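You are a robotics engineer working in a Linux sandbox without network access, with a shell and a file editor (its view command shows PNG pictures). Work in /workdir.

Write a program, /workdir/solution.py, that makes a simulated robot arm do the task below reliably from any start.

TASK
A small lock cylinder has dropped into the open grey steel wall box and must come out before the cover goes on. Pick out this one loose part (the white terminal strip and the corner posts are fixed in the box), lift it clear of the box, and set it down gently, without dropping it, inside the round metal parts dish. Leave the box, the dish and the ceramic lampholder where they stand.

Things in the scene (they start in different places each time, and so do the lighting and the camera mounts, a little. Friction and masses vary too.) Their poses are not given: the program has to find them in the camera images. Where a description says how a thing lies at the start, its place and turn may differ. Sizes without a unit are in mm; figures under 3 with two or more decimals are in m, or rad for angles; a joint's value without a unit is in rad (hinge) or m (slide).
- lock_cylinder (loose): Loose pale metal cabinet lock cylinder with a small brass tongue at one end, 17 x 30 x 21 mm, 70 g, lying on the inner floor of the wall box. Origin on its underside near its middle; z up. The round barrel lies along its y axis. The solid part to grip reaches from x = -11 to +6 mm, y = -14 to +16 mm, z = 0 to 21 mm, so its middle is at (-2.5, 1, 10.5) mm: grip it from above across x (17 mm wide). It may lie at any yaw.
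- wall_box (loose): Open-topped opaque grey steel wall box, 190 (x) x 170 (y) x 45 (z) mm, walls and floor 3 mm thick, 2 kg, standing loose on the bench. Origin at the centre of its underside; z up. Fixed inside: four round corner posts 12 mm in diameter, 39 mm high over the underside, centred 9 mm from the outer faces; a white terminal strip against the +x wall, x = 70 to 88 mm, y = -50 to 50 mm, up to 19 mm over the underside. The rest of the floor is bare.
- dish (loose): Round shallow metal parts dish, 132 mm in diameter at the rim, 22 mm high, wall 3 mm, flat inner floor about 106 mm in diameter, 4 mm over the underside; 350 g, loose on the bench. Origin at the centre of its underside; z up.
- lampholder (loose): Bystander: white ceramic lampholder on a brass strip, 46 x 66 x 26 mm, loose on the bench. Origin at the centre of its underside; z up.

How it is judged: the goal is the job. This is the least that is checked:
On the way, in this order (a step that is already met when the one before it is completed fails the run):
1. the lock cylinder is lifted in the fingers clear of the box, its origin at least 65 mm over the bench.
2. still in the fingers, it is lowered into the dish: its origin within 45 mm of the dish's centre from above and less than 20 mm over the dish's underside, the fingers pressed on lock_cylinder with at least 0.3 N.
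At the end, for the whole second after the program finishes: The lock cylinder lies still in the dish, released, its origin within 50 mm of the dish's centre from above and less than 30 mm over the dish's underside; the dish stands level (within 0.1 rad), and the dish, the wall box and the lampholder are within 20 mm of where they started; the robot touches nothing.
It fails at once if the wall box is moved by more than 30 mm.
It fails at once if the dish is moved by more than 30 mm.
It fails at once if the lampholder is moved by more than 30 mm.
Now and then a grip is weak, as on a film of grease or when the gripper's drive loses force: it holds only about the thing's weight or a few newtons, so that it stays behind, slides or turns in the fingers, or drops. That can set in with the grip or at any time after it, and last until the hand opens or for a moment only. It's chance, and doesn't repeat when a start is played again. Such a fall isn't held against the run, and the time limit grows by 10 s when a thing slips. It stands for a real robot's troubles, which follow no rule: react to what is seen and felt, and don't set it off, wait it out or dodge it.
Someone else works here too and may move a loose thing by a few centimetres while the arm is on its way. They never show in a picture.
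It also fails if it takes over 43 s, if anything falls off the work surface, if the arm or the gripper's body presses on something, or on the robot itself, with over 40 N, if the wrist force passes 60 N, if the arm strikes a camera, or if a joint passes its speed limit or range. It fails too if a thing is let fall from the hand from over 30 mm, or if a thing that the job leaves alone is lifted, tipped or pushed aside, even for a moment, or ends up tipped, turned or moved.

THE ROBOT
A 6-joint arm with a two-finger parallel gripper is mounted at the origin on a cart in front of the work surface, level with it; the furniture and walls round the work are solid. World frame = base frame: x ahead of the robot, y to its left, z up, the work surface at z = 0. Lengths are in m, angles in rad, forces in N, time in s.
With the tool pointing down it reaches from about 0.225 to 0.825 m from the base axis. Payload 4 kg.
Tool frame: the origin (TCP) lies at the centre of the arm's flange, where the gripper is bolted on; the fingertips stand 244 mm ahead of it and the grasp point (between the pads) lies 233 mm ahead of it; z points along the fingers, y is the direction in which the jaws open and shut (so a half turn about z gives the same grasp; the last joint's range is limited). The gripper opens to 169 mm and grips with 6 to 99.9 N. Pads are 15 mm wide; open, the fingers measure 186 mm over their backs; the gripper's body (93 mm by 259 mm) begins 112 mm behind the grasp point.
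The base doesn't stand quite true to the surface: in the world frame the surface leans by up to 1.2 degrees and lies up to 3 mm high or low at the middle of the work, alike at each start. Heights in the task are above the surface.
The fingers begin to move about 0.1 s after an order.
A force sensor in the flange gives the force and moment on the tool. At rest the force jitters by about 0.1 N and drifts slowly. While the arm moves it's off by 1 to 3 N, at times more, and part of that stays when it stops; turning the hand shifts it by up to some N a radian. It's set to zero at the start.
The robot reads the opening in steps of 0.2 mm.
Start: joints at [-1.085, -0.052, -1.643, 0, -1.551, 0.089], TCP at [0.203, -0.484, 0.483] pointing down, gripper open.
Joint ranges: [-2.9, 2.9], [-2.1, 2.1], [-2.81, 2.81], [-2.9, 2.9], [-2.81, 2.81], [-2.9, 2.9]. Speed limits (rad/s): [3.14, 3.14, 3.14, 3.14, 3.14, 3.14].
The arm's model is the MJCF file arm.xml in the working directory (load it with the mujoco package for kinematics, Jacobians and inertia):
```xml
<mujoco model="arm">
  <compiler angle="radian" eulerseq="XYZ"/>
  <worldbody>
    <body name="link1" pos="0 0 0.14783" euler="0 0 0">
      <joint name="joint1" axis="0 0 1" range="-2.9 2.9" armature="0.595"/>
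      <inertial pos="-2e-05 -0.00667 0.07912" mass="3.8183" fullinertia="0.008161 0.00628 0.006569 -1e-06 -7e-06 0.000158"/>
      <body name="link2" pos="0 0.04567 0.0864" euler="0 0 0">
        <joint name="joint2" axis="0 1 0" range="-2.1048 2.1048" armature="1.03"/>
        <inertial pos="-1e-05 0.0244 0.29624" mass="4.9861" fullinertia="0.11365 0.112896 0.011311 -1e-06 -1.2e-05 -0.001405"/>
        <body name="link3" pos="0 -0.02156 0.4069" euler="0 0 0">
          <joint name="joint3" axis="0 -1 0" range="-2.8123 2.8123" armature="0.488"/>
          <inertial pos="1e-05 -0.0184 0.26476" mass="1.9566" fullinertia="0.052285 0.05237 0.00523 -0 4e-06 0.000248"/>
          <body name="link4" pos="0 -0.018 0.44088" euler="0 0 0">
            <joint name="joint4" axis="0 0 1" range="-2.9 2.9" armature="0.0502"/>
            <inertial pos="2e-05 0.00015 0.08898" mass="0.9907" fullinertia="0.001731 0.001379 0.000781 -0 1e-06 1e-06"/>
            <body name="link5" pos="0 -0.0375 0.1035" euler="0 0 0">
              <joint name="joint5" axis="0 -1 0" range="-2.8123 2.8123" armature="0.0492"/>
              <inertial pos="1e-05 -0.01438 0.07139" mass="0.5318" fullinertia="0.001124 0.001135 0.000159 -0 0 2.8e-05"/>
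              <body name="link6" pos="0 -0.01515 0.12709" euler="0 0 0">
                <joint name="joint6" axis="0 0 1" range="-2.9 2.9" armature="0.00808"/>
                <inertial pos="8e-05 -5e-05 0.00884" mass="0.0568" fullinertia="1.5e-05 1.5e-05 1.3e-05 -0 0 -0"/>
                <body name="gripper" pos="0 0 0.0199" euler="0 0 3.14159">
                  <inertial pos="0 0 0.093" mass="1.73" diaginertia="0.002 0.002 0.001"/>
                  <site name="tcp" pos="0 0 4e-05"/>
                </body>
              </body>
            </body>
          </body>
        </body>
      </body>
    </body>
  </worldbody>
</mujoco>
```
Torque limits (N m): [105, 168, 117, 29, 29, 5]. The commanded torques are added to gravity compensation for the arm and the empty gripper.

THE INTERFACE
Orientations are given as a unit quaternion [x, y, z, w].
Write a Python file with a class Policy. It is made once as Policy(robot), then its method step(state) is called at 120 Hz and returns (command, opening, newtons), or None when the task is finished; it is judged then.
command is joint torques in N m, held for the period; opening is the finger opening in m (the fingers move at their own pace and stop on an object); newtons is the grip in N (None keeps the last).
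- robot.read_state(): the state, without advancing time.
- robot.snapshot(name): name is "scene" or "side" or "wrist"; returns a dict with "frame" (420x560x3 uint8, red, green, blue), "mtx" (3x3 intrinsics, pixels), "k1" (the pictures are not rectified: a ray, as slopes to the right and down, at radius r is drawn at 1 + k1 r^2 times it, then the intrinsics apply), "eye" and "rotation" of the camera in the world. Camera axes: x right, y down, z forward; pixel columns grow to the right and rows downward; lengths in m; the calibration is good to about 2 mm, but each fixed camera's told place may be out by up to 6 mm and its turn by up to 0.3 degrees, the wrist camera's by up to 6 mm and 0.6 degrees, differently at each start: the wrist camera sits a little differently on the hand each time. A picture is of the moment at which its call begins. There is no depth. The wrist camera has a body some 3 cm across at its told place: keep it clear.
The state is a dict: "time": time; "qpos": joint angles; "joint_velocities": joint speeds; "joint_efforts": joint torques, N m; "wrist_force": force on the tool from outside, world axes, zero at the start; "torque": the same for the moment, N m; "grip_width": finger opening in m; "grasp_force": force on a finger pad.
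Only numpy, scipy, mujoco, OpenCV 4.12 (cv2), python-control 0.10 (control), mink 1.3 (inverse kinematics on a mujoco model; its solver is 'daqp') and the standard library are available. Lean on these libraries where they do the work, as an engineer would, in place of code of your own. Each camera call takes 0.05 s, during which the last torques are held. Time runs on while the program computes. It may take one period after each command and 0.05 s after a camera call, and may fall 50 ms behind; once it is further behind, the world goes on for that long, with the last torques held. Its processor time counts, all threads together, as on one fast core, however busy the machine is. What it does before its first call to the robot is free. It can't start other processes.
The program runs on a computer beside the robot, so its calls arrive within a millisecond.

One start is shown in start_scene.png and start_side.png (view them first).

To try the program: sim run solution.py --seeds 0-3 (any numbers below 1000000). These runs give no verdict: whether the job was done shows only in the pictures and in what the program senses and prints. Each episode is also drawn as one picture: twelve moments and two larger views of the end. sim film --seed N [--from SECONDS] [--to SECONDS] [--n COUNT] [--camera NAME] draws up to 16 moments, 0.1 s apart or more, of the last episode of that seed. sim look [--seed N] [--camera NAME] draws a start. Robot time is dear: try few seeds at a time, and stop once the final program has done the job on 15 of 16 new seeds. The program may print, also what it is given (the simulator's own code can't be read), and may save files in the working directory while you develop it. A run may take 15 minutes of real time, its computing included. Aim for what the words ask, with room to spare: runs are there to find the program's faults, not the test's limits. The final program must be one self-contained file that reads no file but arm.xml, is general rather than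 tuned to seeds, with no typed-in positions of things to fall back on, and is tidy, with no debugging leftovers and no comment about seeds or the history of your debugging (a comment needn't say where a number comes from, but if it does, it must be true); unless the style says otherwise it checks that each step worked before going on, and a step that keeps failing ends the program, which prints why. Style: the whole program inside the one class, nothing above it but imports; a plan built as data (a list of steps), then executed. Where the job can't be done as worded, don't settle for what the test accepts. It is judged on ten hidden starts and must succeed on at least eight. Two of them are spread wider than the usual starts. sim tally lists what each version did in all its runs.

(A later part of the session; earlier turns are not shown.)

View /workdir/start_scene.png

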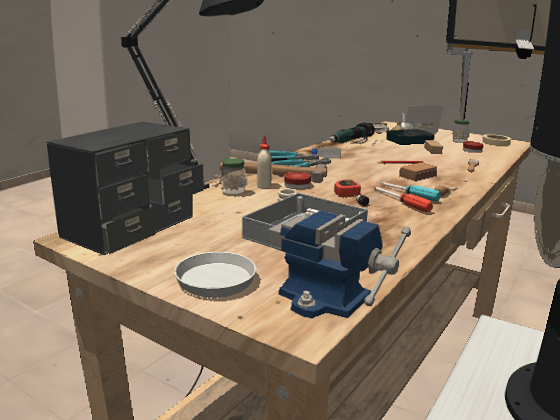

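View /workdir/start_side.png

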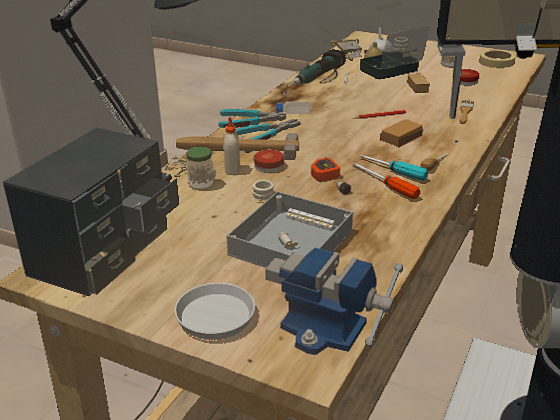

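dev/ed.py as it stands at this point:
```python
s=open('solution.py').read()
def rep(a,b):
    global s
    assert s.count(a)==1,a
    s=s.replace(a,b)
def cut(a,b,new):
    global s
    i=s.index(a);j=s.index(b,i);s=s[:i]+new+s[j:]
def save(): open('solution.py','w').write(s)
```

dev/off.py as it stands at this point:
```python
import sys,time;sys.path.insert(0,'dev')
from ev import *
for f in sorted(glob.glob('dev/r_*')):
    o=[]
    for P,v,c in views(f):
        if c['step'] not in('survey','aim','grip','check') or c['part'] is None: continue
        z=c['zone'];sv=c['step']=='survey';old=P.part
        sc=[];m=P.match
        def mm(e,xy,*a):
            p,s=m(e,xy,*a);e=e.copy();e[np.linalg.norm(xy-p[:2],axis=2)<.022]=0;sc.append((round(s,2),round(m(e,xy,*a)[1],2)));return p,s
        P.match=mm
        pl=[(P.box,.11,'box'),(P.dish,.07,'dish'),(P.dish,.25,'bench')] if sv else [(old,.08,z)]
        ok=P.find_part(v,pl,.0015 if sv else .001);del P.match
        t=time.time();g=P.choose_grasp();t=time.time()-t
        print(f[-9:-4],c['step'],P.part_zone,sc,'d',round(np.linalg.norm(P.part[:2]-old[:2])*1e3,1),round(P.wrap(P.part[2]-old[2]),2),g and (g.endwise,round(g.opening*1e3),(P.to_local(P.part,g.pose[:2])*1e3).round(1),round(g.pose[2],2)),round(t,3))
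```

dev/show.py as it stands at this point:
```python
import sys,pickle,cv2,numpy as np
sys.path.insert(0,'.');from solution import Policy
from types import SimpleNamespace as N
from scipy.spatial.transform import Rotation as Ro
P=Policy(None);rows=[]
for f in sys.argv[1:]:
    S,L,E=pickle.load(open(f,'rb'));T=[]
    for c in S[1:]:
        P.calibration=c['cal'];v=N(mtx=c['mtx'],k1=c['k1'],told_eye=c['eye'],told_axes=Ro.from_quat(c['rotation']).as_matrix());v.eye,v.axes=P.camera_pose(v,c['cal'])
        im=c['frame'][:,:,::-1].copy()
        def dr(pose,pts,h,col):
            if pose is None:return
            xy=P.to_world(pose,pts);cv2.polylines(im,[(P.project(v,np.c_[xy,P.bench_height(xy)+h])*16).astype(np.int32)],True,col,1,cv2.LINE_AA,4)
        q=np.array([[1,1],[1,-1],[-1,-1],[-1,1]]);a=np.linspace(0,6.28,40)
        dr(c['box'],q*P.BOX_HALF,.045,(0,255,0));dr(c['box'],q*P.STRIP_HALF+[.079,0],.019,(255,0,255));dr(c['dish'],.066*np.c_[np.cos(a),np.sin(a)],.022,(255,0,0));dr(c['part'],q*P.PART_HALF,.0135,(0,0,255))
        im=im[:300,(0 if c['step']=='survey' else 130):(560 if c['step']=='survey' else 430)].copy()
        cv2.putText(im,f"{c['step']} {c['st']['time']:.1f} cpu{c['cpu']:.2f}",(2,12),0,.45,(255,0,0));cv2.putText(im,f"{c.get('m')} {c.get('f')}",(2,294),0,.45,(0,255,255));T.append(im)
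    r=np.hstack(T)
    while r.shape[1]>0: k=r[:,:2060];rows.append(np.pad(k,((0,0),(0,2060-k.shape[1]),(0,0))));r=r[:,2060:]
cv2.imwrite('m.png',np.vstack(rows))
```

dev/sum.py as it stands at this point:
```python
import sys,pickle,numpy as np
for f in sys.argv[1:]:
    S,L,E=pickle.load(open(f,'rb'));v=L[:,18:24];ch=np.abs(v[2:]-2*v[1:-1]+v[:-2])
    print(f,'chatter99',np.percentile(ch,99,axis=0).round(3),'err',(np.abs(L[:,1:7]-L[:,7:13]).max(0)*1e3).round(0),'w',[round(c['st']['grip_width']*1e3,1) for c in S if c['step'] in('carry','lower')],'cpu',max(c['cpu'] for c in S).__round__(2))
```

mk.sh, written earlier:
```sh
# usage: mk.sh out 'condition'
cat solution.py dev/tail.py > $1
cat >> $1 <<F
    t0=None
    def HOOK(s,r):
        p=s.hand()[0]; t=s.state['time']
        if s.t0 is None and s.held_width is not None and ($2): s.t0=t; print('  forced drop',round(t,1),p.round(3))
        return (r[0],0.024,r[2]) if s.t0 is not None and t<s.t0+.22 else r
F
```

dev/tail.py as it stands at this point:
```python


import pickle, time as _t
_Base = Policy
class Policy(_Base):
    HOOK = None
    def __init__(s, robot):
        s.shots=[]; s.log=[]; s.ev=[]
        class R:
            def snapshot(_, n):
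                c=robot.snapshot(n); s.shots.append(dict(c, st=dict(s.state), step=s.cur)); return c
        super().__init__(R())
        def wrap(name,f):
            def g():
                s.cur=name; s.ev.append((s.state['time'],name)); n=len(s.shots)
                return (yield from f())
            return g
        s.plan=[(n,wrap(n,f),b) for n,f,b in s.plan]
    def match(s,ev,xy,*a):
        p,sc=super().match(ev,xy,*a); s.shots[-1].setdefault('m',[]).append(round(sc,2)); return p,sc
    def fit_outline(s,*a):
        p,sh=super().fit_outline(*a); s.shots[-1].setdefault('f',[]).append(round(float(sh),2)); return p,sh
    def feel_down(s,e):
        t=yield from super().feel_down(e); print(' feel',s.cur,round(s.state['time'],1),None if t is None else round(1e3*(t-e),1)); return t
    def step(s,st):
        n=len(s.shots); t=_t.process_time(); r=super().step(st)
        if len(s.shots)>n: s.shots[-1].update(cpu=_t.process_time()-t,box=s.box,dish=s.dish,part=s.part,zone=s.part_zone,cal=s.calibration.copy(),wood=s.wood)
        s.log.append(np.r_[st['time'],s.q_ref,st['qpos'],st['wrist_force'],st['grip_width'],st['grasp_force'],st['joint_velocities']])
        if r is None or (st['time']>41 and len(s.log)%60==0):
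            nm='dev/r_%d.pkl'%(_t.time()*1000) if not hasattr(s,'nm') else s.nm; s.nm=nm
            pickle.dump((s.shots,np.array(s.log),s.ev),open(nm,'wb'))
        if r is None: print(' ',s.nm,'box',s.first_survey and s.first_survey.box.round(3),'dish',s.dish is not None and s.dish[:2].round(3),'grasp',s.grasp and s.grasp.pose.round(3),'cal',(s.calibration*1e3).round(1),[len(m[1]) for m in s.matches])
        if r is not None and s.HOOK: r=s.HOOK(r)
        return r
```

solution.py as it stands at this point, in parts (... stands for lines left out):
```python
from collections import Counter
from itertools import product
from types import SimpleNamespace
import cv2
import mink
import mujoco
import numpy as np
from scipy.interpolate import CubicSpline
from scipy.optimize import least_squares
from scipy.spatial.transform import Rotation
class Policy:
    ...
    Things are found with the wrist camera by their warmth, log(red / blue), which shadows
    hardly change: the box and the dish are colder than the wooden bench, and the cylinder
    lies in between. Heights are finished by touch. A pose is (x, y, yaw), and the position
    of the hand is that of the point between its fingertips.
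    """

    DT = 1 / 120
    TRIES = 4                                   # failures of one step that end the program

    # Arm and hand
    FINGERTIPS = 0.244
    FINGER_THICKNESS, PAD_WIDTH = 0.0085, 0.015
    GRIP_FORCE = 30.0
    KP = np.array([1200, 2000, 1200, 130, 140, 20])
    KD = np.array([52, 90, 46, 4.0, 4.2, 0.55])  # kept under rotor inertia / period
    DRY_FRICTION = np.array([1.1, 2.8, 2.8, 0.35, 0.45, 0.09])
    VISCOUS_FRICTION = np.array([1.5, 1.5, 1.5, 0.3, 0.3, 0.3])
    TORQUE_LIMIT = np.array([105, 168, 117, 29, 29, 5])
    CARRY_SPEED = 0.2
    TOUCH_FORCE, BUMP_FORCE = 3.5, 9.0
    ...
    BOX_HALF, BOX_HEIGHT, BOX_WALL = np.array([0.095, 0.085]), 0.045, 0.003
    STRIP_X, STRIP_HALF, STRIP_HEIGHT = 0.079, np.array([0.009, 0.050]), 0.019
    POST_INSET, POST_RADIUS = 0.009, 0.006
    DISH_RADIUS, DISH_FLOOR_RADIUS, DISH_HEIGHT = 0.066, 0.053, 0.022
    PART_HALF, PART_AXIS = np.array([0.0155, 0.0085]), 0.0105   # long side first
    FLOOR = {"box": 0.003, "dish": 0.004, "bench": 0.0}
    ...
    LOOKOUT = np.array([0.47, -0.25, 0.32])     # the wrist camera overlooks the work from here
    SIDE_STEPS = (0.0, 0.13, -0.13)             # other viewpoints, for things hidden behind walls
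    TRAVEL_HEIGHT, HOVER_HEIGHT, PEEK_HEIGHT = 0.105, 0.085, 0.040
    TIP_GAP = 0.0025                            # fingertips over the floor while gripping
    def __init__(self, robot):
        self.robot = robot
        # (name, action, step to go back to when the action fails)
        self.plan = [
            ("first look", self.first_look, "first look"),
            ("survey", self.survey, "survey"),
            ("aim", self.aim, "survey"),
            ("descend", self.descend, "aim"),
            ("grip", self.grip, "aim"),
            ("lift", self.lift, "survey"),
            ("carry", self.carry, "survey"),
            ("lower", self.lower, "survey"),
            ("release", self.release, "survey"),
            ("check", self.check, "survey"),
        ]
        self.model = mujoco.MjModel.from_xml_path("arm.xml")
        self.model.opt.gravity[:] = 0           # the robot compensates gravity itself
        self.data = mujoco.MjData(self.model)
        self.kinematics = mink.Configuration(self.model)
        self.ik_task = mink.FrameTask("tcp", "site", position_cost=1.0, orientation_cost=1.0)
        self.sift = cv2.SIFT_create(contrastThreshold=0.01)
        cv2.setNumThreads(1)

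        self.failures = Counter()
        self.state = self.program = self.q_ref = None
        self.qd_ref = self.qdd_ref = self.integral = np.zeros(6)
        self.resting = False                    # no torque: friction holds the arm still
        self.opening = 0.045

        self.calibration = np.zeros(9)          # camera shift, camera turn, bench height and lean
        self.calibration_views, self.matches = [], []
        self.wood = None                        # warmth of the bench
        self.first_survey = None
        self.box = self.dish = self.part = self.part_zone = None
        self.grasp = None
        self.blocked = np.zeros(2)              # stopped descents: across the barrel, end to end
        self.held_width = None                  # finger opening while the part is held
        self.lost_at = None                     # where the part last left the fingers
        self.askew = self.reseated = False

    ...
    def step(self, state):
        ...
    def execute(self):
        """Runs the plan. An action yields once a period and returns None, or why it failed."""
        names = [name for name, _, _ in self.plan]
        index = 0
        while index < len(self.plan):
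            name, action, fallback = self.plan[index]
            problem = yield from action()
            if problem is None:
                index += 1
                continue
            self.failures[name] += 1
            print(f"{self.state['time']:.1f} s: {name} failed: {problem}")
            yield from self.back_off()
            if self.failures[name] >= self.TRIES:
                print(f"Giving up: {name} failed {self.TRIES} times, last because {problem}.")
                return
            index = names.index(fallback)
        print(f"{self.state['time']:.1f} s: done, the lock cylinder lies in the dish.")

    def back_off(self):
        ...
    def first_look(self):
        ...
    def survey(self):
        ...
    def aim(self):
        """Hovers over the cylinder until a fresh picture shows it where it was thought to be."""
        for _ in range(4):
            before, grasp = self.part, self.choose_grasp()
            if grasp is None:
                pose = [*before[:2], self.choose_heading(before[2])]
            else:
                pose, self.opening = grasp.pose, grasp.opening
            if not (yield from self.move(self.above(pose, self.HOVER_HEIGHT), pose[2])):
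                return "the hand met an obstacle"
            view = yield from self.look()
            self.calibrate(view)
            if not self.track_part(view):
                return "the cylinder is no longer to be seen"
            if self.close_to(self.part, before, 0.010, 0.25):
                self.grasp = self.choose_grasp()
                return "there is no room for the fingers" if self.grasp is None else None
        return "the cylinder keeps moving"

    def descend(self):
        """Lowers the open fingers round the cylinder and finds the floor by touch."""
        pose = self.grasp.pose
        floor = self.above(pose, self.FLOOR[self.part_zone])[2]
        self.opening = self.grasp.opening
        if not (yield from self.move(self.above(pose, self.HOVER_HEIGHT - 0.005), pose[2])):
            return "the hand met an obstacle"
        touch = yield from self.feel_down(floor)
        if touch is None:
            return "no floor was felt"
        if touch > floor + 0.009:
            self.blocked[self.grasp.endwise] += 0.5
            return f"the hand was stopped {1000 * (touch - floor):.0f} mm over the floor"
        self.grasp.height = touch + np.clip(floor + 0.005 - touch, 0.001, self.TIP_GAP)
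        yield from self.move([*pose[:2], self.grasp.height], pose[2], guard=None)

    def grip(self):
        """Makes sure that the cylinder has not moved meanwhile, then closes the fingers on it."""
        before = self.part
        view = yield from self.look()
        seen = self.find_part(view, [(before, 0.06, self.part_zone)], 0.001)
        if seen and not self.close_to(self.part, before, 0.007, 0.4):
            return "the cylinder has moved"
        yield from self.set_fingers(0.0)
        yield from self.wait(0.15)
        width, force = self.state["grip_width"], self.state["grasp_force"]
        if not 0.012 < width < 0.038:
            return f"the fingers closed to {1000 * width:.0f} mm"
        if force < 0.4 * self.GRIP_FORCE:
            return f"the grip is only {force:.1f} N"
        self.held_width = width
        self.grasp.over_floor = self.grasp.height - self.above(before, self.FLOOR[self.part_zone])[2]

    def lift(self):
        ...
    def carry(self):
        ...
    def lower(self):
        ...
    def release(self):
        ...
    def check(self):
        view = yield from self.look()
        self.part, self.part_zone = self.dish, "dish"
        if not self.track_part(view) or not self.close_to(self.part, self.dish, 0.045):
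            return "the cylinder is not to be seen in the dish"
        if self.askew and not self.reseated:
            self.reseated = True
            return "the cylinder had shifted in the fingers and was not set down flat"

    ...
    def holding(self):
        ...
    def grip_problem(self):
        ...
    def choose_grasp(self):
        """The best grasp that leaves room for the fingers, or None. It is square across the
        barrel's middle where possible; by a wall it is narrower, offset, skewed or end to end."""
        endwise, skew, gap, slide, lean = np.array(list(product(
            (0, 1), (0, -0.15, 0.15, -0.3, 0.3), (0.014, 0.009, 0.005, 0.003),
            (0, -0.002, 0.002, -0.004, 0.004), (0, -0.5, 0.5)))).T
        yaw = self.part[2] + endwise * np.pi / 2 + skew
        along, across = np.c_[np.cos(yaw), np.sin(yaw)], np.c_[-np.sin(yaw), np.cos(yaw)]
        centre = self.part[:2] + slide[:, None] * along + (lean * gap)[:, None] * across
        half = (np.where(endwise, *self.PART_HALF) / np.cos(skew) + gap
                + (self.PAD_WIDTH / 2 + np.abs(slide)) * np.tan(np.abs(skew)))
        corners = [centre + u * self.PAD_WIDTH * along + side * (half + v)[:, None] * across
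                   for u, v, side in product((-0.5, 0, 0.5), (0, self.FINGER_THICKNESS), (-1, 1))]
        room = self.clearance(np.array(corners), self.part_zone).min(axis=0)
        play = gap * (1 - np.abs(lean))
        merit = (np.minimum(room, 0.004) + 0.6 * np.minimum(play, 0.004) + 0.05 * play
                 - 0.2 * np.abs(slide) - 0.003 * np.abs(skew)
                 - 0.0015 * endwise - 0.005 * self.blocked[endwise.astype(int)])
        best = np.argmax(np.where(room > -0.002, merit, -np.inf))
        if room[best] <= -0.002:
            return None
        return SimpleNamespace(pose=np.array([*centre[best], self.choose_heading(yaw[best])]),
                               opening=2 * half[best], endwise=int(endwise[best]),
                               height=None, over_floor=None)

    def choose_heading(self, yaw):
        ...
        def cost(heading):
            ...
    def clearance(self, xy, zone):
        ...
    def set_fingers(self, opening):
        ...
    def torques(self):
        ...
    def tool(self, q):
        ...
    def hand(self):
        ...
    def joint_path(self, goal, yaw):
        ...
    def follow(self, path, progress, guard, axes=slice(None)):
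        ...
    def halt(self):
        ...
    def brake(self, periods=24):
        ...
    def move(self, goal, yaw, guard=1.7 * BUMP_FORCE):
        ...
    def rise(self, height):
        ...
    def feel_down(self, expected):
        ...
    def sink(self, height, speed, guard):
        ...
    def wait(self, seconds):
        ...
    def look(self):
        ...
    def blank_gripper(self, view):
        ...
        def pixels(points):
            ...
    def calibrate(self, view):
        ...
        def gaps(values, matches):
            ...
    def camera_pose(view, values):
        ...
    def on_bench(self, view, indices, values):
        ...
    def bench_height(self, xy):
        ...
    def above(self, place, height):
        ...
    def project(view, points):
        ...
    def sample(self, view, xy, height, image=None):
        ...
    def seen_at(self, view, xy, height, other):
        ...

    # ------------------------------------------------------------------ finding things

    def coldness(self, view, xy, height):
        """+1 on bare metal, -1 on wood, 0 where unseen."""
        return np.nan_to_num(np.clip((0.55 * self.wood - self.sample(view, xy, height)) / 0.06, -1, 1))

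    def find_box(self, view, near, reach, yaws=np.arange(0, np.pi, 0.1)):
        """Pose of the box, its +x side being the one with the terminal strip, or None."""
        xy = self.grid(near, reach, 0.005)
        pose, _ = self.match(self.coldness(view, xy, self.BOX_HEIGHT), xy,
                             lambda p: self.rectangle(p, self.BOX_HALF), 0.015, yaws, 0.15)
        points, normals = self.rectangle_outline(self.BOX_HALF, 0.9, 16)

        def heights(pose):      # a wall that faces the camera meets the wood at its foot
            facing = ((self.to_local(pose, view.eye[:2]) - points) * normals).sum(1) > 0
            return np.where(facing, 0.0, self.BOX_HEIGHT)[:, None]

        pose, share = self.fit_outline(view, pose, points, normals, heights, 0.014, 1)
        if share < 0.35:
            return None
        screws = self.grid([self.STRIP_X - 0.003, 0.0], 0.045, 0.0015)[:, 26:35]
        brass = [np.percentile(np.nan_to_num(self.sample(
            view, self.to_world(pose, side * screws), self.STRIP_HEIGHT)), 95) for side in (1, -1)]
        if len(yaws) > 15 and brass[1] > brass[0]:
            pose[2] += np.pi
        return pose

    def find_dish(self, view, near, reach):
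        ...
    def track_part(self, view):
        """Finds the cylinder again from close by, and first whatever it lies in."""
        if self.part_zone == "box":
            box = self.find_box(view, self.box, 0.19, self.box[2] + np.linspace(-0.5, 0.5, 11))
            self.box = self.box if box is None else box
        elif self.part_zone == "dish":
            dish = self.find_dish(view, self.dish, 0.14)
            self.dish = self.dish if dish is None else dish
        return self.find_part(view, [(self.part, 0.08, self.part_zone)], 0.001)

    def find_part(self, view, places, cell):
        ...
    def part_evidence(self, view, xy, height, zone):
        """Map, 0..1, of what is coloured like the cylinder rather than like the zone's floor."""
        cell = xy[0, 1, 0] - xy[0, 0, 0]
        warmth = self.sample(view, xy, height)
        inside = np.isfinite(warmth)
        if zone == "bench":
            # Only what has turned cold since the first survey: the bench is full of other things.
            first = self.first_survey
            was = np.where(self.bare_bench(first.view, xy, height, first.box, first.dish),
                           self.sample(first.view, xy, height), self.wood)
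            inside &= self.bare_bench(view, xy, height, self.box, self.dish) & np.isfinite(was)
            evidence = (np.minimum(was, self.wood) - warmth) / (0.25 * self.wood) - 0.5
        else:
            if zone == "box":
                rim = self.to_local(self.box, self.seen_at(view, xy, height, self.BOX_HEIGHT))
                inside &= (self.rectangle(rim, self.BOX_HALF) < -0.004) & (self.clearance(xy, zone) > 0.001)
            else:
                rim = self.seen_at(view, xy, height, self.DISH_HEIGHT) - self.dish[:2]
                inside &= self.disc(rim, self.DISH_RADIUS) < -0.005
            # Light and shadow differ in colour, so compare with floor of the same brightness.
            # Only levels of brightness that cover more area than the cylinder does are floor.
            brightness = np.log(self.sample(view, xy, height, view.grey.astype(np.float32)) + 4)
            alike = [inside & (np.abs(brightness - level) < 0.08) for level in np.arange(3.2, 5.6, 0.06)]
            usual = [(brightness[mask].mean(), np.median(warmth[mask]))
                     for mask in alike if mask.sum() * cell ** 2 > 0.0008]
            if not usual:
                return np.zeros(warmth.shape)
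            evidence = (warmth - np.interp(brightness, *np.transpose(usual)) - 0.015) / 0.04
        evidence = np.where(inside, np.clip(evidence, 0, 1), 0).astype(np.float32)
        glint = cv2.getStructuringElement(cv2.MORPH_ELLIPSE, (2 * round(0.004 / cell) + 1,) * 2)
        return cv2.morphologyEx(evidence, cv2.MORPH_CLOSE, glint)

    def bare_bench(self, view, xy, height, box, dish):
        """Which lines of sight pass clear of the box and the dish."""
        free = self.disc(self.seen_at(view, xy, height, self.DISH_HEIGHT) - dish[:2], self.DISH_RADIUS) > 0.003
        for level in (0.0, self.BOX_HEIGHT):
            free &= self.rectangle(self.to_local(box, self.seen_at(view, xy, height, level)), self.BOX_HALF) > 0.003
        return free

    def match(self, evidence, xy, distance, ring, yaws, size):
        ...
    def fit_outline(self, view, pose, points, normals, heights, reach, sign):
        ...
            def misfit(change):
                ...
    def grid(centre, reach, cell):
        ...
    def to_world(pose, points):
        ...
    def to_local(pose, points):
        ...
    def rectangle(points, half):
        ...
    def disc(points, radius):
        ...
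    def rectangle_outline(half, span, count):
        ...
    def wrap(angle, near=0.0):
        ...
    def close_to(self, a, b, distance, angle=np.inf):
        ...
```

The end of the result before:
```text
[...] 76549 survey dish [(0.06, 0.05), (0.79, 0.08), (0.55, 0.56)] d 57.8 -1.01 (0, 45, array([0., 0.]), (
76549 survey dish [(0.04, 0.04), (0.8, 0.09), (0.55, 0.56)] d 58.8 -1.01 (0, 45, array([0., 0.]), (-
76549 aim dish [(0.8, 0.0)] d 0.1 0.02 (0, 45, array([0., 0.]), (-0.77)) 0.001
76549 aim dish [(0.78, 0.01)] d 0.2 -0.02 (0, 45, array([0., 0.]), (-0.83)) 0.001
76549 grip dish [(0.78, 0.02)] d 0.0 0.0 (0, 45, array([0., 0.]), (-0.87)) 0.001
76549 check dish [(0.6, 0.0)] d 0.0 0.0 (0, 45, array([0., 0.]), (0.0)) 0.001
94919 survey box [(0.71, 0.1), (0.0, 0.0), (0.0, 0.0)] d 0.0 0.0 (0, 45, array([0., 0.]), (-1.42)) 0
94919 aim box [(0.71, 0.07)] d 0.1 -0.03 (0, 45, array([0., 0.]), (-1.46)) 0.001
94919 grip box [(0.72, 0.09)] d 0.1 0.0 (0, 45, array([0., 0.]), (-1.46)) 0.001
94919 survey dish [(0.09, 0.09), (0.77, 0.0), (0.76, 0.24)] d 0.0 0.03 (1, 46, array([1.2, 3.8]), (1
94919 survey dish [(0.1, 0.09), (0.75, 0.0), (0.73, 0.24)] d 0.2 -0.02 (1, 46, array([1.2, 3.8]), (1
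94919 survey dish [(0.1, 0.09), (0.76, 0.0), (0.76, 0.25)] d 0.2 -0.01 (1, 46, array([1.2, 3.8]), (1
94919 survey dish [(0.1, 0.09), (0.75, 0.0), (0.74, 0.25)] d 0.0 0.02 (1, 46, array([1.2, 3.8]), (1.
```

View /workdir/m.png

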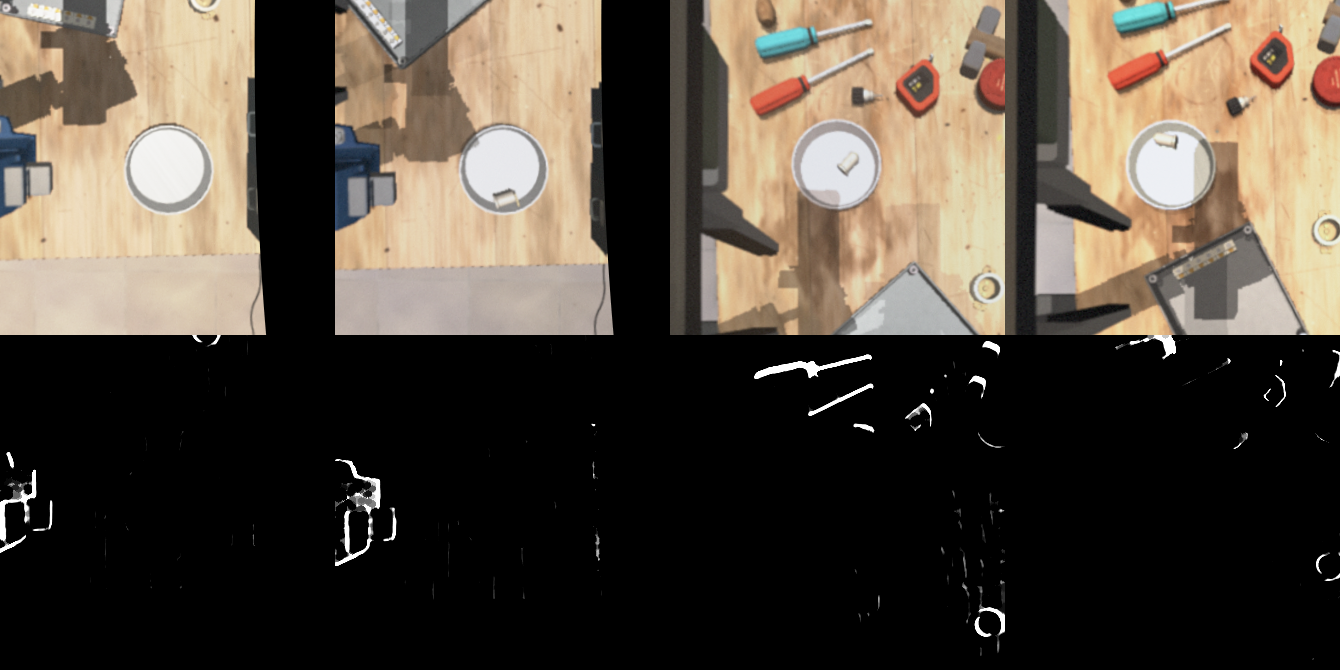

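```bash
cd /workdir; python - <<'E'
import sys;sys.path.insert(0,'dev')
from ed import *
cut("            inside &= self.bare_bench(view","        else:\n            if zone",'''            was_wood = cv2.erode((was > 0.6 * self.wood).astype(np.uint8), patch) > 0
            inside &= was_wood & self.bare_bench(view, xy, height, self.box, self.dish)
            evidence = (np.minimum(was, self.wood) - warmth) / (0.25 * self.wood) - 0.5
''')
cut("        glint = cv2","    def bare_bench",'''        return cv2.morphologyEx(evidence, cv2.MORPH_CLOSE, patch)     # fills the glint on the barrel

''')
rep('''        inside = np.isfinite(warmth)
''','''        inside = np.isfinite(warmth)
        patch = cv2.getStructuringElement(cv2.MORPH_ELLIPSE, (2 * round(0.004 / cell) + 1,) * 2)
''')
rep("(0, -0.002, 0.002, -0.004, 0.004)","(0, -0.0025, 0.0025, -0.005, 0.005)")
rep("np.where(room > -0.002,","np.where(room > -0.004,")
rep("room[best] <= -0.002","room[best] <= -0.004")
save()
E
python dev/off.py | sed 's/np.float64//g' | grep survey | cut -c1-130 | tail -14
sh dev/mk.sh d1.py "s.cur=='lift' and p[2]>.05"
sh dev/mk.sh d2.py "s.cur=='carry' and np.linalg.norm(p[:2]-s.dish[:2])<.135"
sh dev/mk.sh d3.py "s.cur=='carry' and np.linalg.norm(p[:2]-s.dish[:2])<.01"
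sim run d1.py --seeds 3; sim run d2.py --seeds 6,7; sim run d3.py --seeds 8;  python dev/show.py $(ls dev/r_*|tail -4)
```

View /workdir/m.png

```text
54740 survey box [(0.65, 0.06), (0.0, 0.0), (0.01, 0.01)] d 1.5 0.0 (1, 63, array([ 0.7, -4.9]), (1.55)) 0.001
71485 survey box [(0.7, 0.12), (0.0, 0.0), (0.0, 0.0)] d 0.0 0.0 (0, 45, array([0., 0.]), (0.09)) 0.001
71485 survey dish [(0.08, 0.08), (0.68, 0.07), (0.02, 0.01)] d 0.0 0.01 (1, 46, array([-1.5,  4.8]), (1.47)) 0.001
71485 survey dish [(0.08, 0.07), (0.68, 0.06), (0.02, 0.02)] d 0.2 -0.02 (1, 46, array([-1.5,  4.8]), (1.4)) 0.001
71485 survey dish [(0.08, 0.07), (0.69, 0.07), (0.02, 0.02)] d 0.1 -0.03 (1, 46, array([-1.5,  4.8]), (1.46)) 0.001
71485 survey dish [(0.08, 0.07), (0.68, 0.06), (0.02, 0.02)] d 0.1 0.03 (1, 46, array([-1.5,  4.8]), (1.45)) 0.001
76549 survey box [(0.72, 0.06), (0.25, 0.0), (0.0, 0.0)] d 1.6 0.01 (0, 45, array([0., 0.]), (-0.94)) 0.001
76549 survey dish [(0.06, 0.05), (0.79, 0.08), (0.21, 0.15)] d 57.8 -1.01 (0, 45, array([0., 0.]), (-0.83)) 0.001
76549 survey dish [(0.04, 0.04), (0.8, 0.09), (0.21, 0.15)] d 58.8 -1.01 (0, 45, array([0., 0.]), (-0.84)) 0.001
94919 survey box [(0.71, 0.1), (0.0, 0.0), (0.0, 0.0)] d 0.0 0.0 (0, 45, array([0., 0.]), (-1.42)) 0.001
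94919 survey dish [(0.09, 0.09), (0.77, 0.0), (0.03, 0.01)] d 0.0 0.03 (1, 50, array([3.9, 4. ]), (1.5)) 0.001
94919 survey dish [(0.1, 0.09), (0.75, 0.0), (0.02, 0.01)] d 0.2 -0.02 (1, 46, array([1.5, 4.8]), (1.49)) 0.001
94919 survey dish [(0.1, 0.09), (0.76, 0.0), (0.02, 0.02)] d 0.2 -0.01 (1, 46, array([1.5, 4.8]), (1.5)) 0.001
94919 survey dish [(0.1, 0.09), (0.75, 0.0), (0.01, 0.01)] d 0.0 0.02 (1, 50, array([3.9, 4. ]), (1.53)) 0.001
seed 3: ran (24.37 s, 0.33 s of it while the program computed)
  peaks (forces smoothed over 0.04 s; joint_speed as a share of its limit): {'wrist_N': 4.42, 'joint_speed': 0.55}
  printed:
     feel descend 6.0 -1.7
      forced drop 7.4 [ 0.495 -0.399  0.052]
    8.0 s: lift failed: the cylinder slipped out of the fingers
     feel descend 14.2 -1.6
     feel lower 21.9 -1.2
    23.0 s: done, the lock cylinder lies in the dish.
      dev/r_1799218384692.pkl box [ 0.486 -0.372  1.781] dish [ 0.63  -0.069] grasp [ 0.44  -0.391  1.216] cal [ -2.7   0.3   1.8   3.1   4.6   0.8   0.4   9.7 -11.1] [57, 48, 63]
seed 3 drawn, picture: /workdir/pics/film_11_3.png
1 run
seed 6: ran (25.71 s, 0.37 s of it while the program computed)
  peaks (forces smoothed over 0.04 s; joint_speed as a share of its limit): {'wrist_N': 4.58, 'joint_speed': 0.27}
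  printed:
    2.0 s: survey failed: the box is not to be seen
     feel descend 7.2 -1.5
      forced drop 11.0 [ 0.493 -0.301  0.106]
    11.6 s: carry failed: the cylinder slipped out of the fingers
     feel descend 18.0 -2.2
     feel lower 23.2 -0.9
    24.4 s: done, the lock cylinder lies in the dish.
      dev/r_1799218408045.pkl box [ 0.572 -0.108  2.892] dish [ 0.433 -0.421] grasp [ 0.38  -0.325 -0.33 ] cal [ -4.   -0.6   2.7   3.7   3.    3.5   0.6   7.2 -12.1] [124, 118, 204]
seed 7: ran (33.22 s, 0.33 s of it while the program computed)
  peaks (forces smoothed over 0.04 s; joint_speed as a share of its limit): {'wrist_N': 16.72, 'joint_speed': 0.55}
  printed:
     feel descend 5.9 -1.2
      forced drop 9.2 [ 0.56  -0.209  0.105]
    9.8 s: carry failed: the cylinder slipped out of the fingers
     feel descend 17.2 -1.2
    17.6 s: grip failed: the cylinder has moved
     feel descend 22.2 25.8
    22.2 s: descend failed: the hand was stopped 26 mm over the floor
     feel descend 24.7 58.6
    24.7 s: descend failed: the hand was stopped 59 mm over the floor
     feel descend 28.7 58.8
    28.7 s: descend failed: the hand was stopped 59 mm over the floor
     feel descend 31.5 58.5
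    31.5 s: descend failed: the hand was stopped 59 mm over the floor
    Giving up: descend failed 4 times, last because the hand was stopped 59 mm over the floor.
      dev/r_1799218415733.pkl box [ 0.485 -0.354  2.451] dish [ 0.616 -0.085] grasp [ 0.637 -0.155 -1.284] cal [ -0.5  -0.8   0.4   4.9  -2.6   2.1   0.1   8.2 -10.2] [100, 68, 83]
seed 6 drawn, picture: /workdir/pics/film_13_6.png
seed 7 drawn, picture: /workdir/pics/film_13_7.png
2 run
seed 8: ran (23.75 s, 0.33 s of it while the program computed)
  peaks (forces smoothed over 0.04 s; joint_speed as a share of its limit): {'wrist_N': 4.36, 'joint_speed': 0.55}
  printed:
     feel descend 6.4 -1.4
      forced drop 10.0 [ 0.444 -0.4    0.107]
    10.5 s: carry failed: the cylinder slipped out of the fingers
     feel descend 16.7 -1.5
     feel lower 21.2 -1.4
    22.4 s: done, the lock cylinder lies in the dish.
      dev/r_1799218440495.pkl box [ 0.525 -0.202  4.231] dish [ 0.442 -0.41 ] grasp [ 0.433 -0.433  0.033] cal [  0.9  -1.3   0.    2.2  -3.8  -5.5   0.1   8.7 -11.9] [93, 21, 29]
seed 8 drawn, picture: /workdir/pics/film_14_8.png
1 run
```

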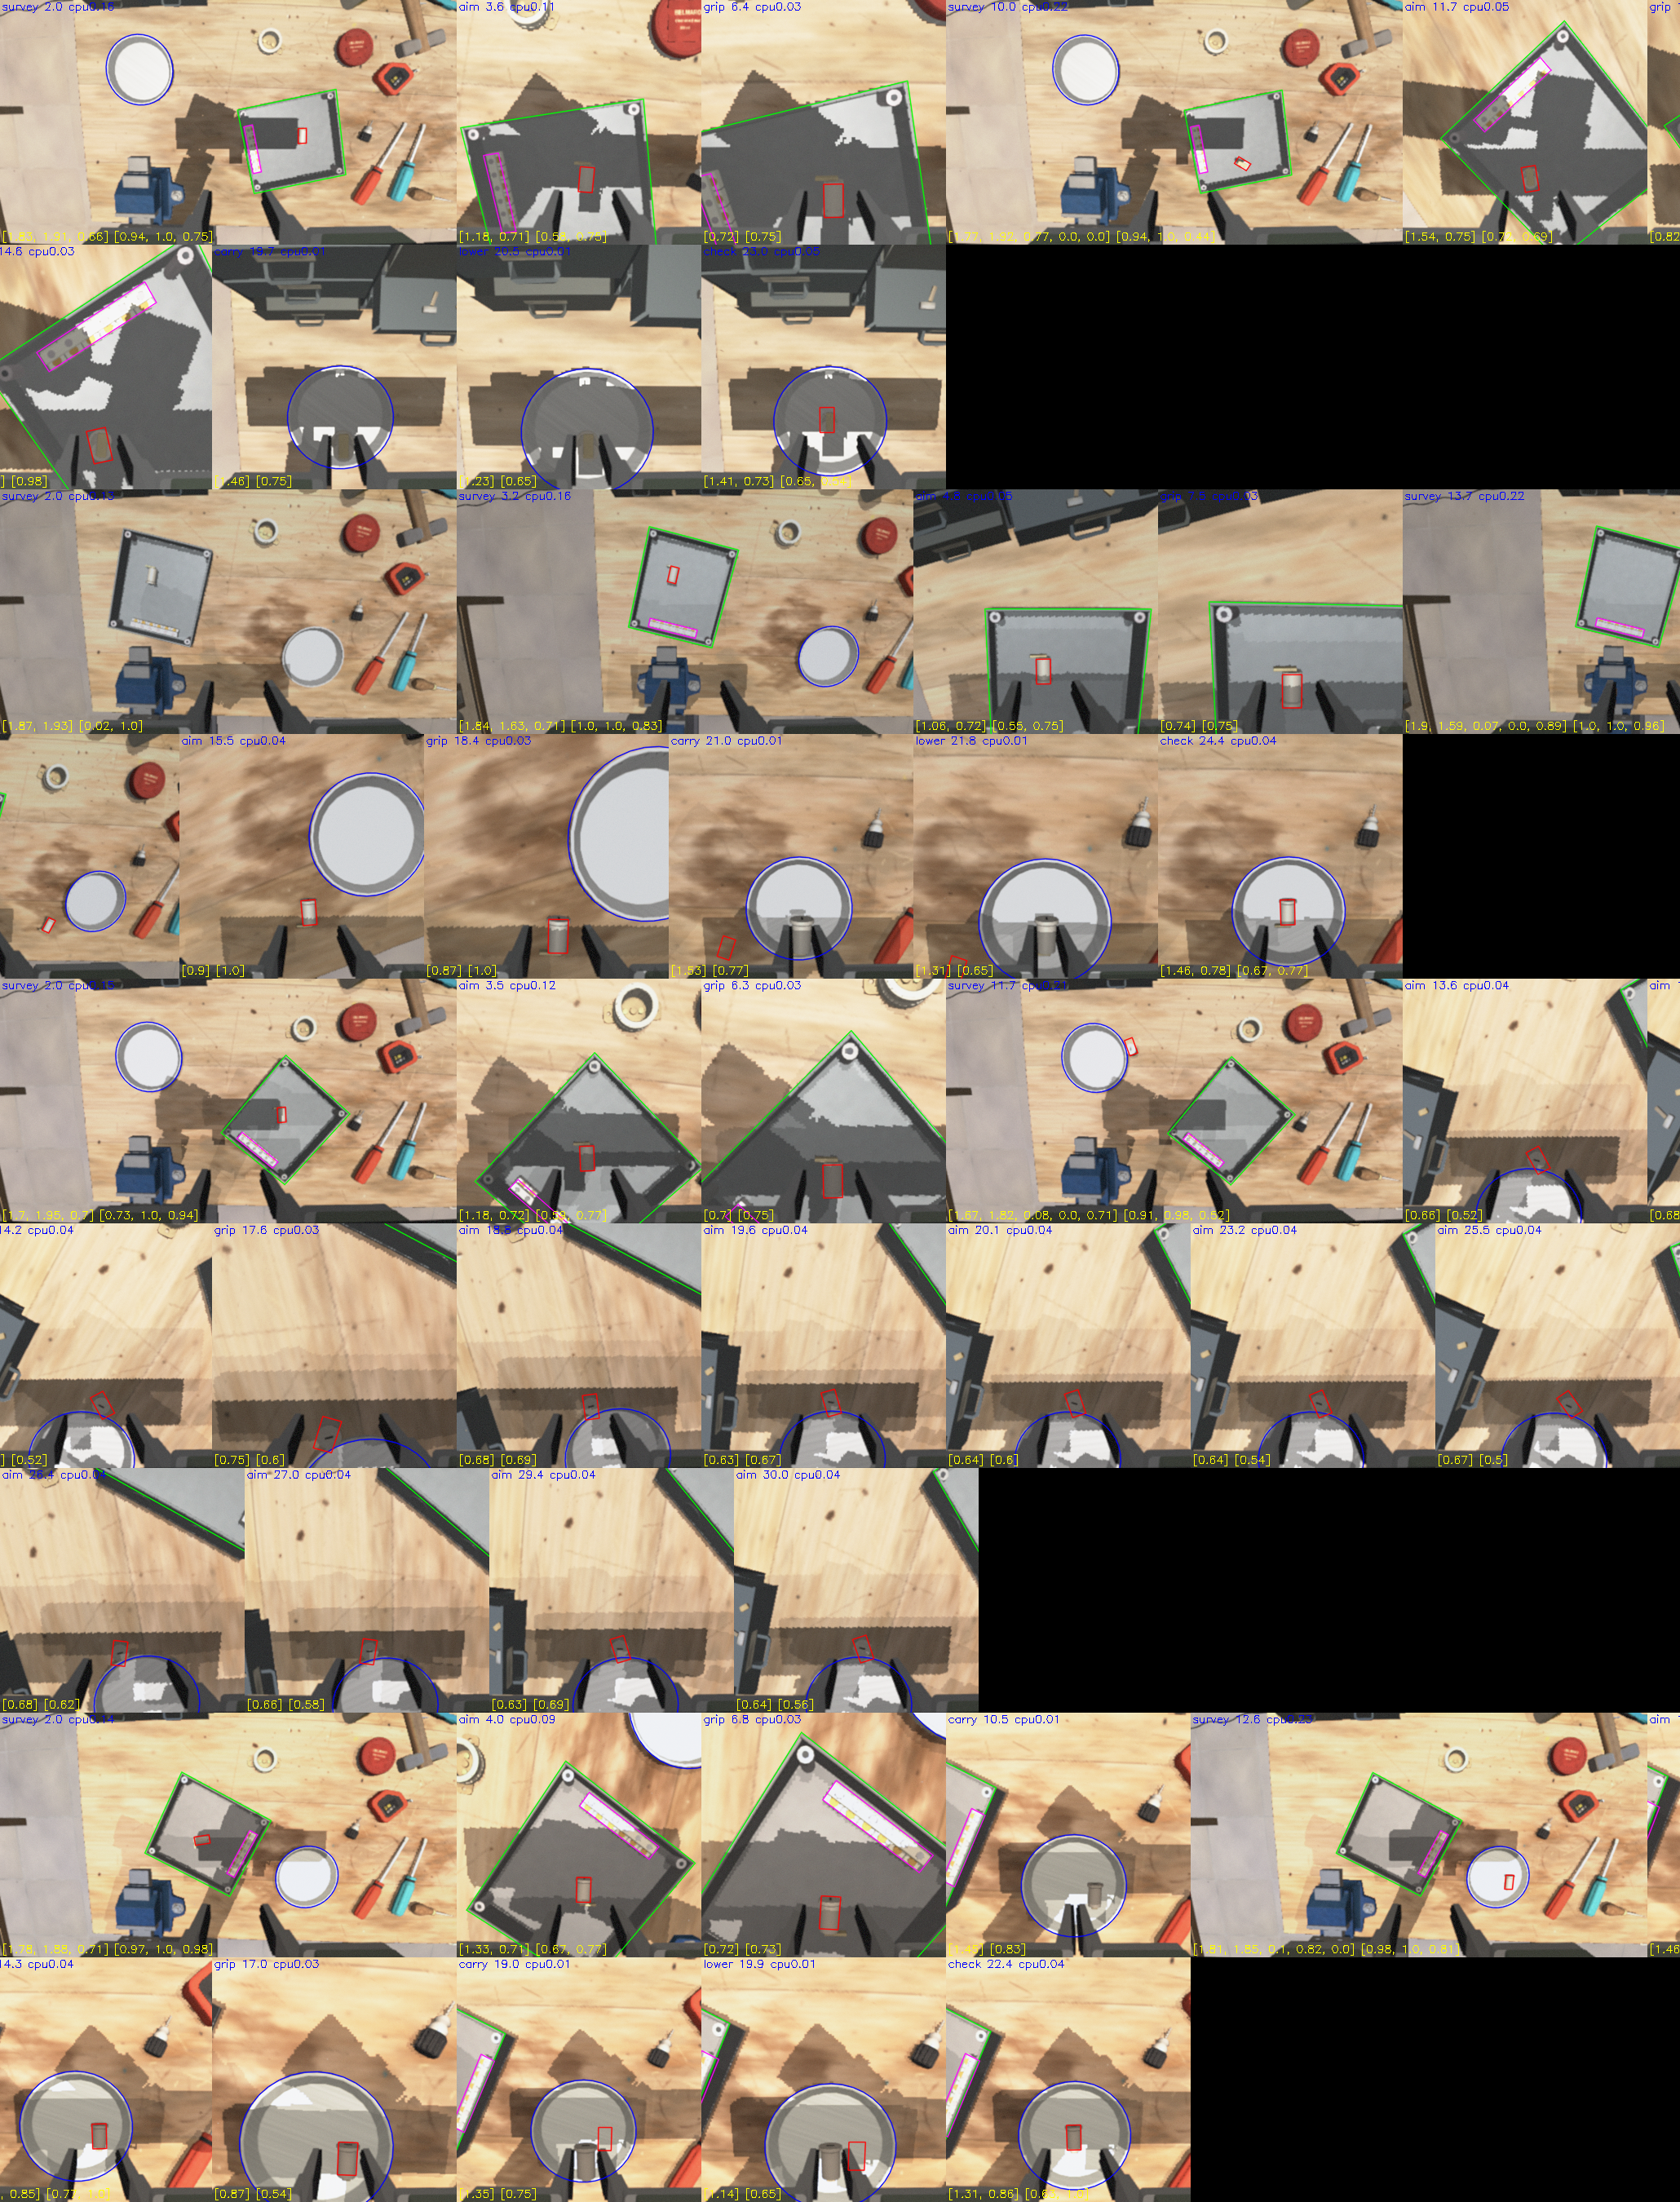

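```bash
cd /workdir; python - <<'E'
import sys;sys.path.insert(0,'dev')
from ed import *
rep('''        pose, share = self.fit_outline(view, pose, points, normals, heights, 0.014, 1)
''','''        turns = [0.0] if known is not None else [0.0, np.pi / 2]    # the box is nearly square
        pose, share = max((self.fit_outline(view, pose + [0, 0, turn], points, normals, heights, 0.014, 1)
                           for turn in turns), key=lambda fit: fit[1])
''')
rep("reach, yaws=np.arange(0, np.pi, 0.1)):","reach, known=None):")
rep('''        """Pose of the box, its +x side being the one with the terminal strip, or None."""
''','''        """Pose of the box, its +x side being the one with the terminal strip, or None.
        A roughly known yaw narrows the search."""
        yaws = np.arange(0, np.pi, 0.1) if known is None else known + np.linspace(-0.5, 0.5, 11)
''')
rep("if len(yaws) > 15 and","if known is None and")
rep("self.box[2] + np.linspace(-0.5, 0.5, 11))","self.box[2])")
rep("self.close_to(self.part, before, 0.010, 0.25)","self.close_to(self.part, before, 0.010)")
rep("self.close_to(self.part, before, 0.007, 0.4)","self.close_to(self.part, before, 0.007)")
rep("self.blocked = np.zeros(2)              # stopped descents: across the barrel, end to end","self.blocked = []                       # poses at which the hand could not get down")
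rep("self.blocked[self.grasp.endwise] += 0.5","self.blocked.append(pose)")
rep('''                 - 0.2 * np.abs(slide) - 0.003 * np.abs(skew)
                 - 0.0015 * endwise - 0.005 * self.blocked[endwise.astype(int)])
''','''                 - 0.2 * np.abs(slide) - 0.003 * np.abs(skew) - 0.0015 * endwise)
        for pose in self.blocked:
            if self.close_to(pose, self.part, 0.015):
                merit -= 0.005 * np.cos(yaw - pose[2]) ** 2
''')
rep(''' endwise=int(endwise[best]),
                               height=None''',''' height=None''')
rep("    TRIES = 4                                   # failures of one step that end the program\n","")
cut("        # (name, action, step","        self.model =",'''        # (name, action, step to go back to when it fails, failures that end the program)
        self.plan = [
            ("first look", self.first_look, "first look", 1),
            ("survey", self.survey, "survey", 4),
            ("aim", self.aim, "survey", 4),
            ("descend", self.descend, "aim", 4),
            ("grip", self.grip, "aim", 4),
            ("lift", self.lift, "survey", 4),
            ("carry", self.carry, "survey", 3),
            ("lower", self.lower, "survey", 3),
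            ("release", self.release, "release", 3),
            ("check", self.check, "survey", 2),
        ]
''')
rep("[name for name, _, _ in self.plan]","[step[0] for step in self.plan]")
rep("name, action, fallback =","name, action, fallback, tries =")
rep(">= self.TRIES",">= tries")
rep("{self.TRIES} times","{tries} times")
rep('''        if self.askew and not self.reseated:
            self.reseated = True
''','''        if self.askew:
''')
rep("self.askew = self.reseated = False","self.askew = False                      # the part touched down before it should have")
save()
E
sed -i 's/s.plan=\[(n,wrap(n,f),b) for n,f,b in s.plan\]/s.plan=[(n,wrap(n,f),b,k) for n,f,b,k in s.plan]/' dev/tail.py
mkdir -p dev/old; mv dev/r_* dev/old; cat solution.py dev/tail.py > dbg.py; sim run dbg.py --seeds 6,10-20 | grep -v -e drawn -e printed; python dev/sum.py dev/r_*
```

```text
seed 6: ran (17.32 s, 0.2 s of it while the program computed)
  peaks (forces smoothed over 0.04 s; joint_speed as a share of its limit): {'wrist_N': 3.9, 'joint_speed': 0.27}
    2.0 s: survey failed: the box is not to be seen
     feel descend 7.2 -1.5
     feel lower 14.8 -2.1
    16.0 s: done, the lock cylinder lies in the dish.
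      dev/r_1799218536190.pkl box [ 0.572 -0.108  2.892] dish [ 0.433 -0.421] grasp [ 0.597 -0.089 -0.207] cal [ -4.   -0.6   2.7   3.7   3.    3.5   0.6   7.2 -12.1] [124, 118, 204]
seed 10: ran (14.76 s, 0.19 s of it while the program computed)
  peaks (forces smoothed over 0.04 s; joint_speed as a share of its limit): {'wrist_N': 4.39, 'joint_speed': 0.44}
     feel descend 6.3 -0.9
     feel lower 12.3 -1.2
    13.4 s: done, the lock cylinder lies in the dish.
      dev/r_1799218535120.pkl box [ 0.527 -0.22   5.199] dish [ 0.441 -0.407] grasp [ 0.535 -0.235 -0.846] cal [  1.6  -2.5  -4.    0.8   4.4   3.9  -0.6   9.3 -11.4] [89, 48, 97]
seed 11: ran (16.7 s, 0.22 s of it while the program computed)
  peaks (forces smoothed over 0.04 s; joint_speed as a share of its limit): {'wrist_N': 3.33, 'joint_speed': 0.39}
    2.0 s: survey failed: the box is not to be seen
     feel descend 7.2 -0.6
     feel lower 14.2 -1.6
    15.3 s: done, the lock cylinder lies in the dish.
      dev/r_1799218537808.pkl box [ 0.585 -0.113  5.077] dish [ 0.493 -0.411] grasp [ 0.578 -0.114  0.862] cal [ -2.5  -2.6  -3.1   3.6  -7.8  -2.5  -0.4   9.6 -12.5] [150, 144, 306]
seed 12: ran (14.79 s, 0.17 s of it while the program computed)
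  peaks (forces smoothed over 0.04 s; joint_speed as a share of its limit): {'wrist_N': 3.76, 'joint_speed': 0.51}
     feel descend 6.0 -1.9
     feel lower 12.3 -1.4
    13.4 s: done, the lock cylinder lies in the dish.
      dev/r_1799218534862.pkl box [ 0.554 -0.335  1.672] dish [ 0.6   -0.107] grasp [ 0.583 -0.318 -1.138] cal [ -2.1   1.3   2.8   2.1   5.7  -1.1   0.5   8.6 -11.7] [113, 98, 74]
seed 13: ran (15.52 s, 0.17 s of it while the program computed)
  peaks (forces smoothed over 0.04 s; joint_speed as a share of its limit): {'wrist_N': 4.03, 'joint_speed': 0.55}
     feel descend 6.2 -1.6
     feel lower 13.0 -1.8
    14.2 s: done, the lock cylinder lies in the dish.
      dev/r_1799218549919.pkl box [ 0.575 -0.336  1.458] dish [ 0.604 -0.038] grasp [ 0.593 -0.317 -1.419] cal [ -4.2  -1.8   1.5  -5.6  -3.8  -1.7   0.4   8.2 -10.9] [120, 90, 81]
seed 14: ran (15.77 s, 0.18 s of it while the program computed)
  peaks (forces smoothed over 0.04 s; joint_speed as a share of its limit): {'wrist_N': 3.96, 'joint_speed': 0.27}
     feel descend 6.0 -1.5
     feel lower 13.3 -1.8
    14.4 s: done, the lock cylinder lies in the dish.
      dev/r_1799218549389.pkl box [ 0.519 -0.38   1.259] dish [ 0.627 -0.072] grasp [ 0.508 -0.381  0.154] cal [ -3.1  -2.6  -0.   -1.2   3.6   0.5   0.1  11.6 -11.5] [39, 21, 72]
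seed 15: ran (15.01 s, 0.16 s of it while the program computed)
  peaks (forces smoothed over 0.04 s; joint_speed as a share of its limit): {'wrist_N': 4.43, 'joint_speed': 0.27}
     feel descend 6.0 -1.5
     feel lower 12.5 -1.7
    13.7 s: done, the lock cylinder lies in the dish.
      dev/r_1799218551281.pkl box [ 0.602 -0.153  1.525] dish [ 0.447 -0.336] grasp [ 0.588 -0.137  0.151] cal [  2.4   1.8   2.6  10.1   4.6  -2.5   0.5   9.5 -12.8] [99, 20]
seed 16: ran (18.97 s, 0.23 s of it while the program computed)
  peaks (forces smoothed over 0.04 s; joint_speed as a share of its limit): {'wrist_N': 3.91, 'joint_speed': 0.27}
    3.5 s: aim failed: the cylinder is no longer to be seen
     feel descend 9.2 -1.4
     feel lower 16.5 -1.9
    17.6 s: done, the lock cylinder lies in the dish.
      dev/r_1799218556725.pkl box [ 0.469 -0.361  7.157] dish [ 0.564 -0.071] grasp [ 0.457 -0.389 -0.24 ] cal [ 1.4 -4.7  1.1  0.9 -3.4  0.1  0.4  6.3 -8.4] [60, 42, 69]
seed 17: ran (15.67 s, 0.12 s of it while the program computed)
  peaks (forces smoothed over 0.04 s; joint_speed as a share of its limit): {'wrist_N': 4.14, 'joint_speed': 0.27}
     feel descend 6.1 -1.5
     feel lower 13.2 -1.2
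    14.3 s: done, the lock cylinder lies in the dish.
      dev/r_1799218564004.pkl box [ 0.597 -0.077  6.221] dish [ 0.56  -0.406] grasp [ 0.575 -0.085  0.219] cal [  0.    1.8   3.   -1.1  -2.3  -4.5   0.5   6.6 -10.9] [133, 10, 80]
seed 18: ran (14.69 s, 0.19 s of it while the program computed)
  peaks (forces smoothed over 0.04 s; joint_speed as a share of its limit): {'wrist_N': 3.8, 'joint_speed': 0.27}
     feel descend 6.0 -2.1
     feel lower 12.2 -1.7
    13.3 s: done, the lock cylinder lies in the dish.
      dev/r_1799218564001.pkl box [ 0.562 -0.293  3.048] dish [ 0.592 -0.073] grasp [ 0.596 -0.283 -0.356] cal [ -1.7  -4.4   1.8  -0.    0.1  -4.    0.6  10.1 -10.5] [102, 59, 112]
seed 19: ran (14.47 s, 0.17 s of it while the program computed)
  peaks (forces smoothed over 0.04 s; joint_speed as a share of its limit): {'wrist_N': 5.5, 'joint_speed': 0.49}
     feel descend 6.1 -1.3
     feel lower 12.0 -2.0
    13.1 s: done, the lock cylinder lies in the dish.
      dev/r_1799218567100.pkl box [ 0.588 -0.386  0.711] dish [ 0.564 -0.177] grasp [ 0.585 -0.355 -1.138] cal [ 1.1 -2.8 -0.6 -7.   2.4 -6.5  0.   9.7 -9.6] [111, 100, 96]
seed 20: ran (15.19 s, 0.17 s of it while the program computed)
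  peaks (forces smoothed over 0.04 s; joint_speed as a share of its limit): {'wrist_N': 4.22, 'joint_speed': 0.27}
     feel descend 6.4 -1.5
     feel lower 12.7 -1.7
    13.8 s: done, the lock cylinder lies in the dish.
      dev/r_1799218571541.pkl box [ 0.513 -0.384  5.041] dish [ 0.548 -0.169] grasp [ 0.529 -0.378 -0.293] cal [ -2.6   0.5   1.2   6.8   3.5   1.6   0.2   8.8 -11.1] [69, 54, 114]
12 run
dev/r_1799218534862.pkl chatter99 [0.021 0.006 0.007 0.021 0.016 0.013] err [3. 1. 2. 2. 3. 6.] w [16.8, 16.8] cpu 0.15
dev/r_1799218535120.pkl chatter99 [0.012 0.007 0.009 0.015 0.023 0.018] err [3. 2. 2. 2. 4. 4.] w [16.8, 16.8] cpu 0.16
dev/r_1799218536190.pkl chatter99 [0.026 0.007 0.008 0.019 0.021 0.013] err [3. 2. 2. 2. 4. 5.] w [16.8, 16.8] cpu 0.16
dev/r_1799218537808.pkl chatter99 [0.022 0.007 0.007 0.027 0.017 0.015] err [3. 2. 2. 2. 4. 4.] w [16.8, 16.8] cpu 0.17
dev/r_1799218549389.pkl chatter99 [0.017 0.007 0.008 0.016 0.022 0.009] err [3. 2. 2. 2. 3. 4.] w [16.8, 16.8] cpu 0.15
dev/r_1799218549919.pkl chatter99 [0.014 0.007 0.008 0.013 0.023 0.025] err [2. 1. 2. 2. 3. 5.] w [16.8, 16.8] cpu 0.16
dev/r_1799218551281.pkl chatter99 [0.016 0.007 0.007 0.014 0.017 0.012] err [2. 1. 2. 2. 2. 5.] w [16.8, 16.8] cpu 0.15
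dev/r_1799218556725.pkl chatter99 [0.014 0.007 0.007 0.015 0.012 0.012] err [3. 2. 2. 2. 2. 5.] w [16.8, 16.8] cpu 0.16
dev/r_1799218564001.pkl chatter99 [0.013 0.007 0.009 0.006 0.019 0.011] err [2. 1. 2. 2. 3. 5.] w [16.8, 16.8] cpu 0.17
dev/r_1799218564004.pkl chatter99 [0.027 0.006 0.008 0.024 0.021 0.01 ] err [3. 2. 2. 2. 3. 4.] w [16.8, 16.8] cpu 0.17
dev/r_1799218567100.pkl chatter99 [0.021 0.007 0.008 0.012 0.033 0.025] err [2. 1. 2. 2. 3. 9.] w [16.8, 16.8] cpu 0.16
dev/r_1799218571541.pkl chatter99 [0.014 0.007 0.009 0.011 0.019 0.011] err [2. 1. 2. 2. 4. 5.] w [16.8, 16.8] cpu 0.17
```

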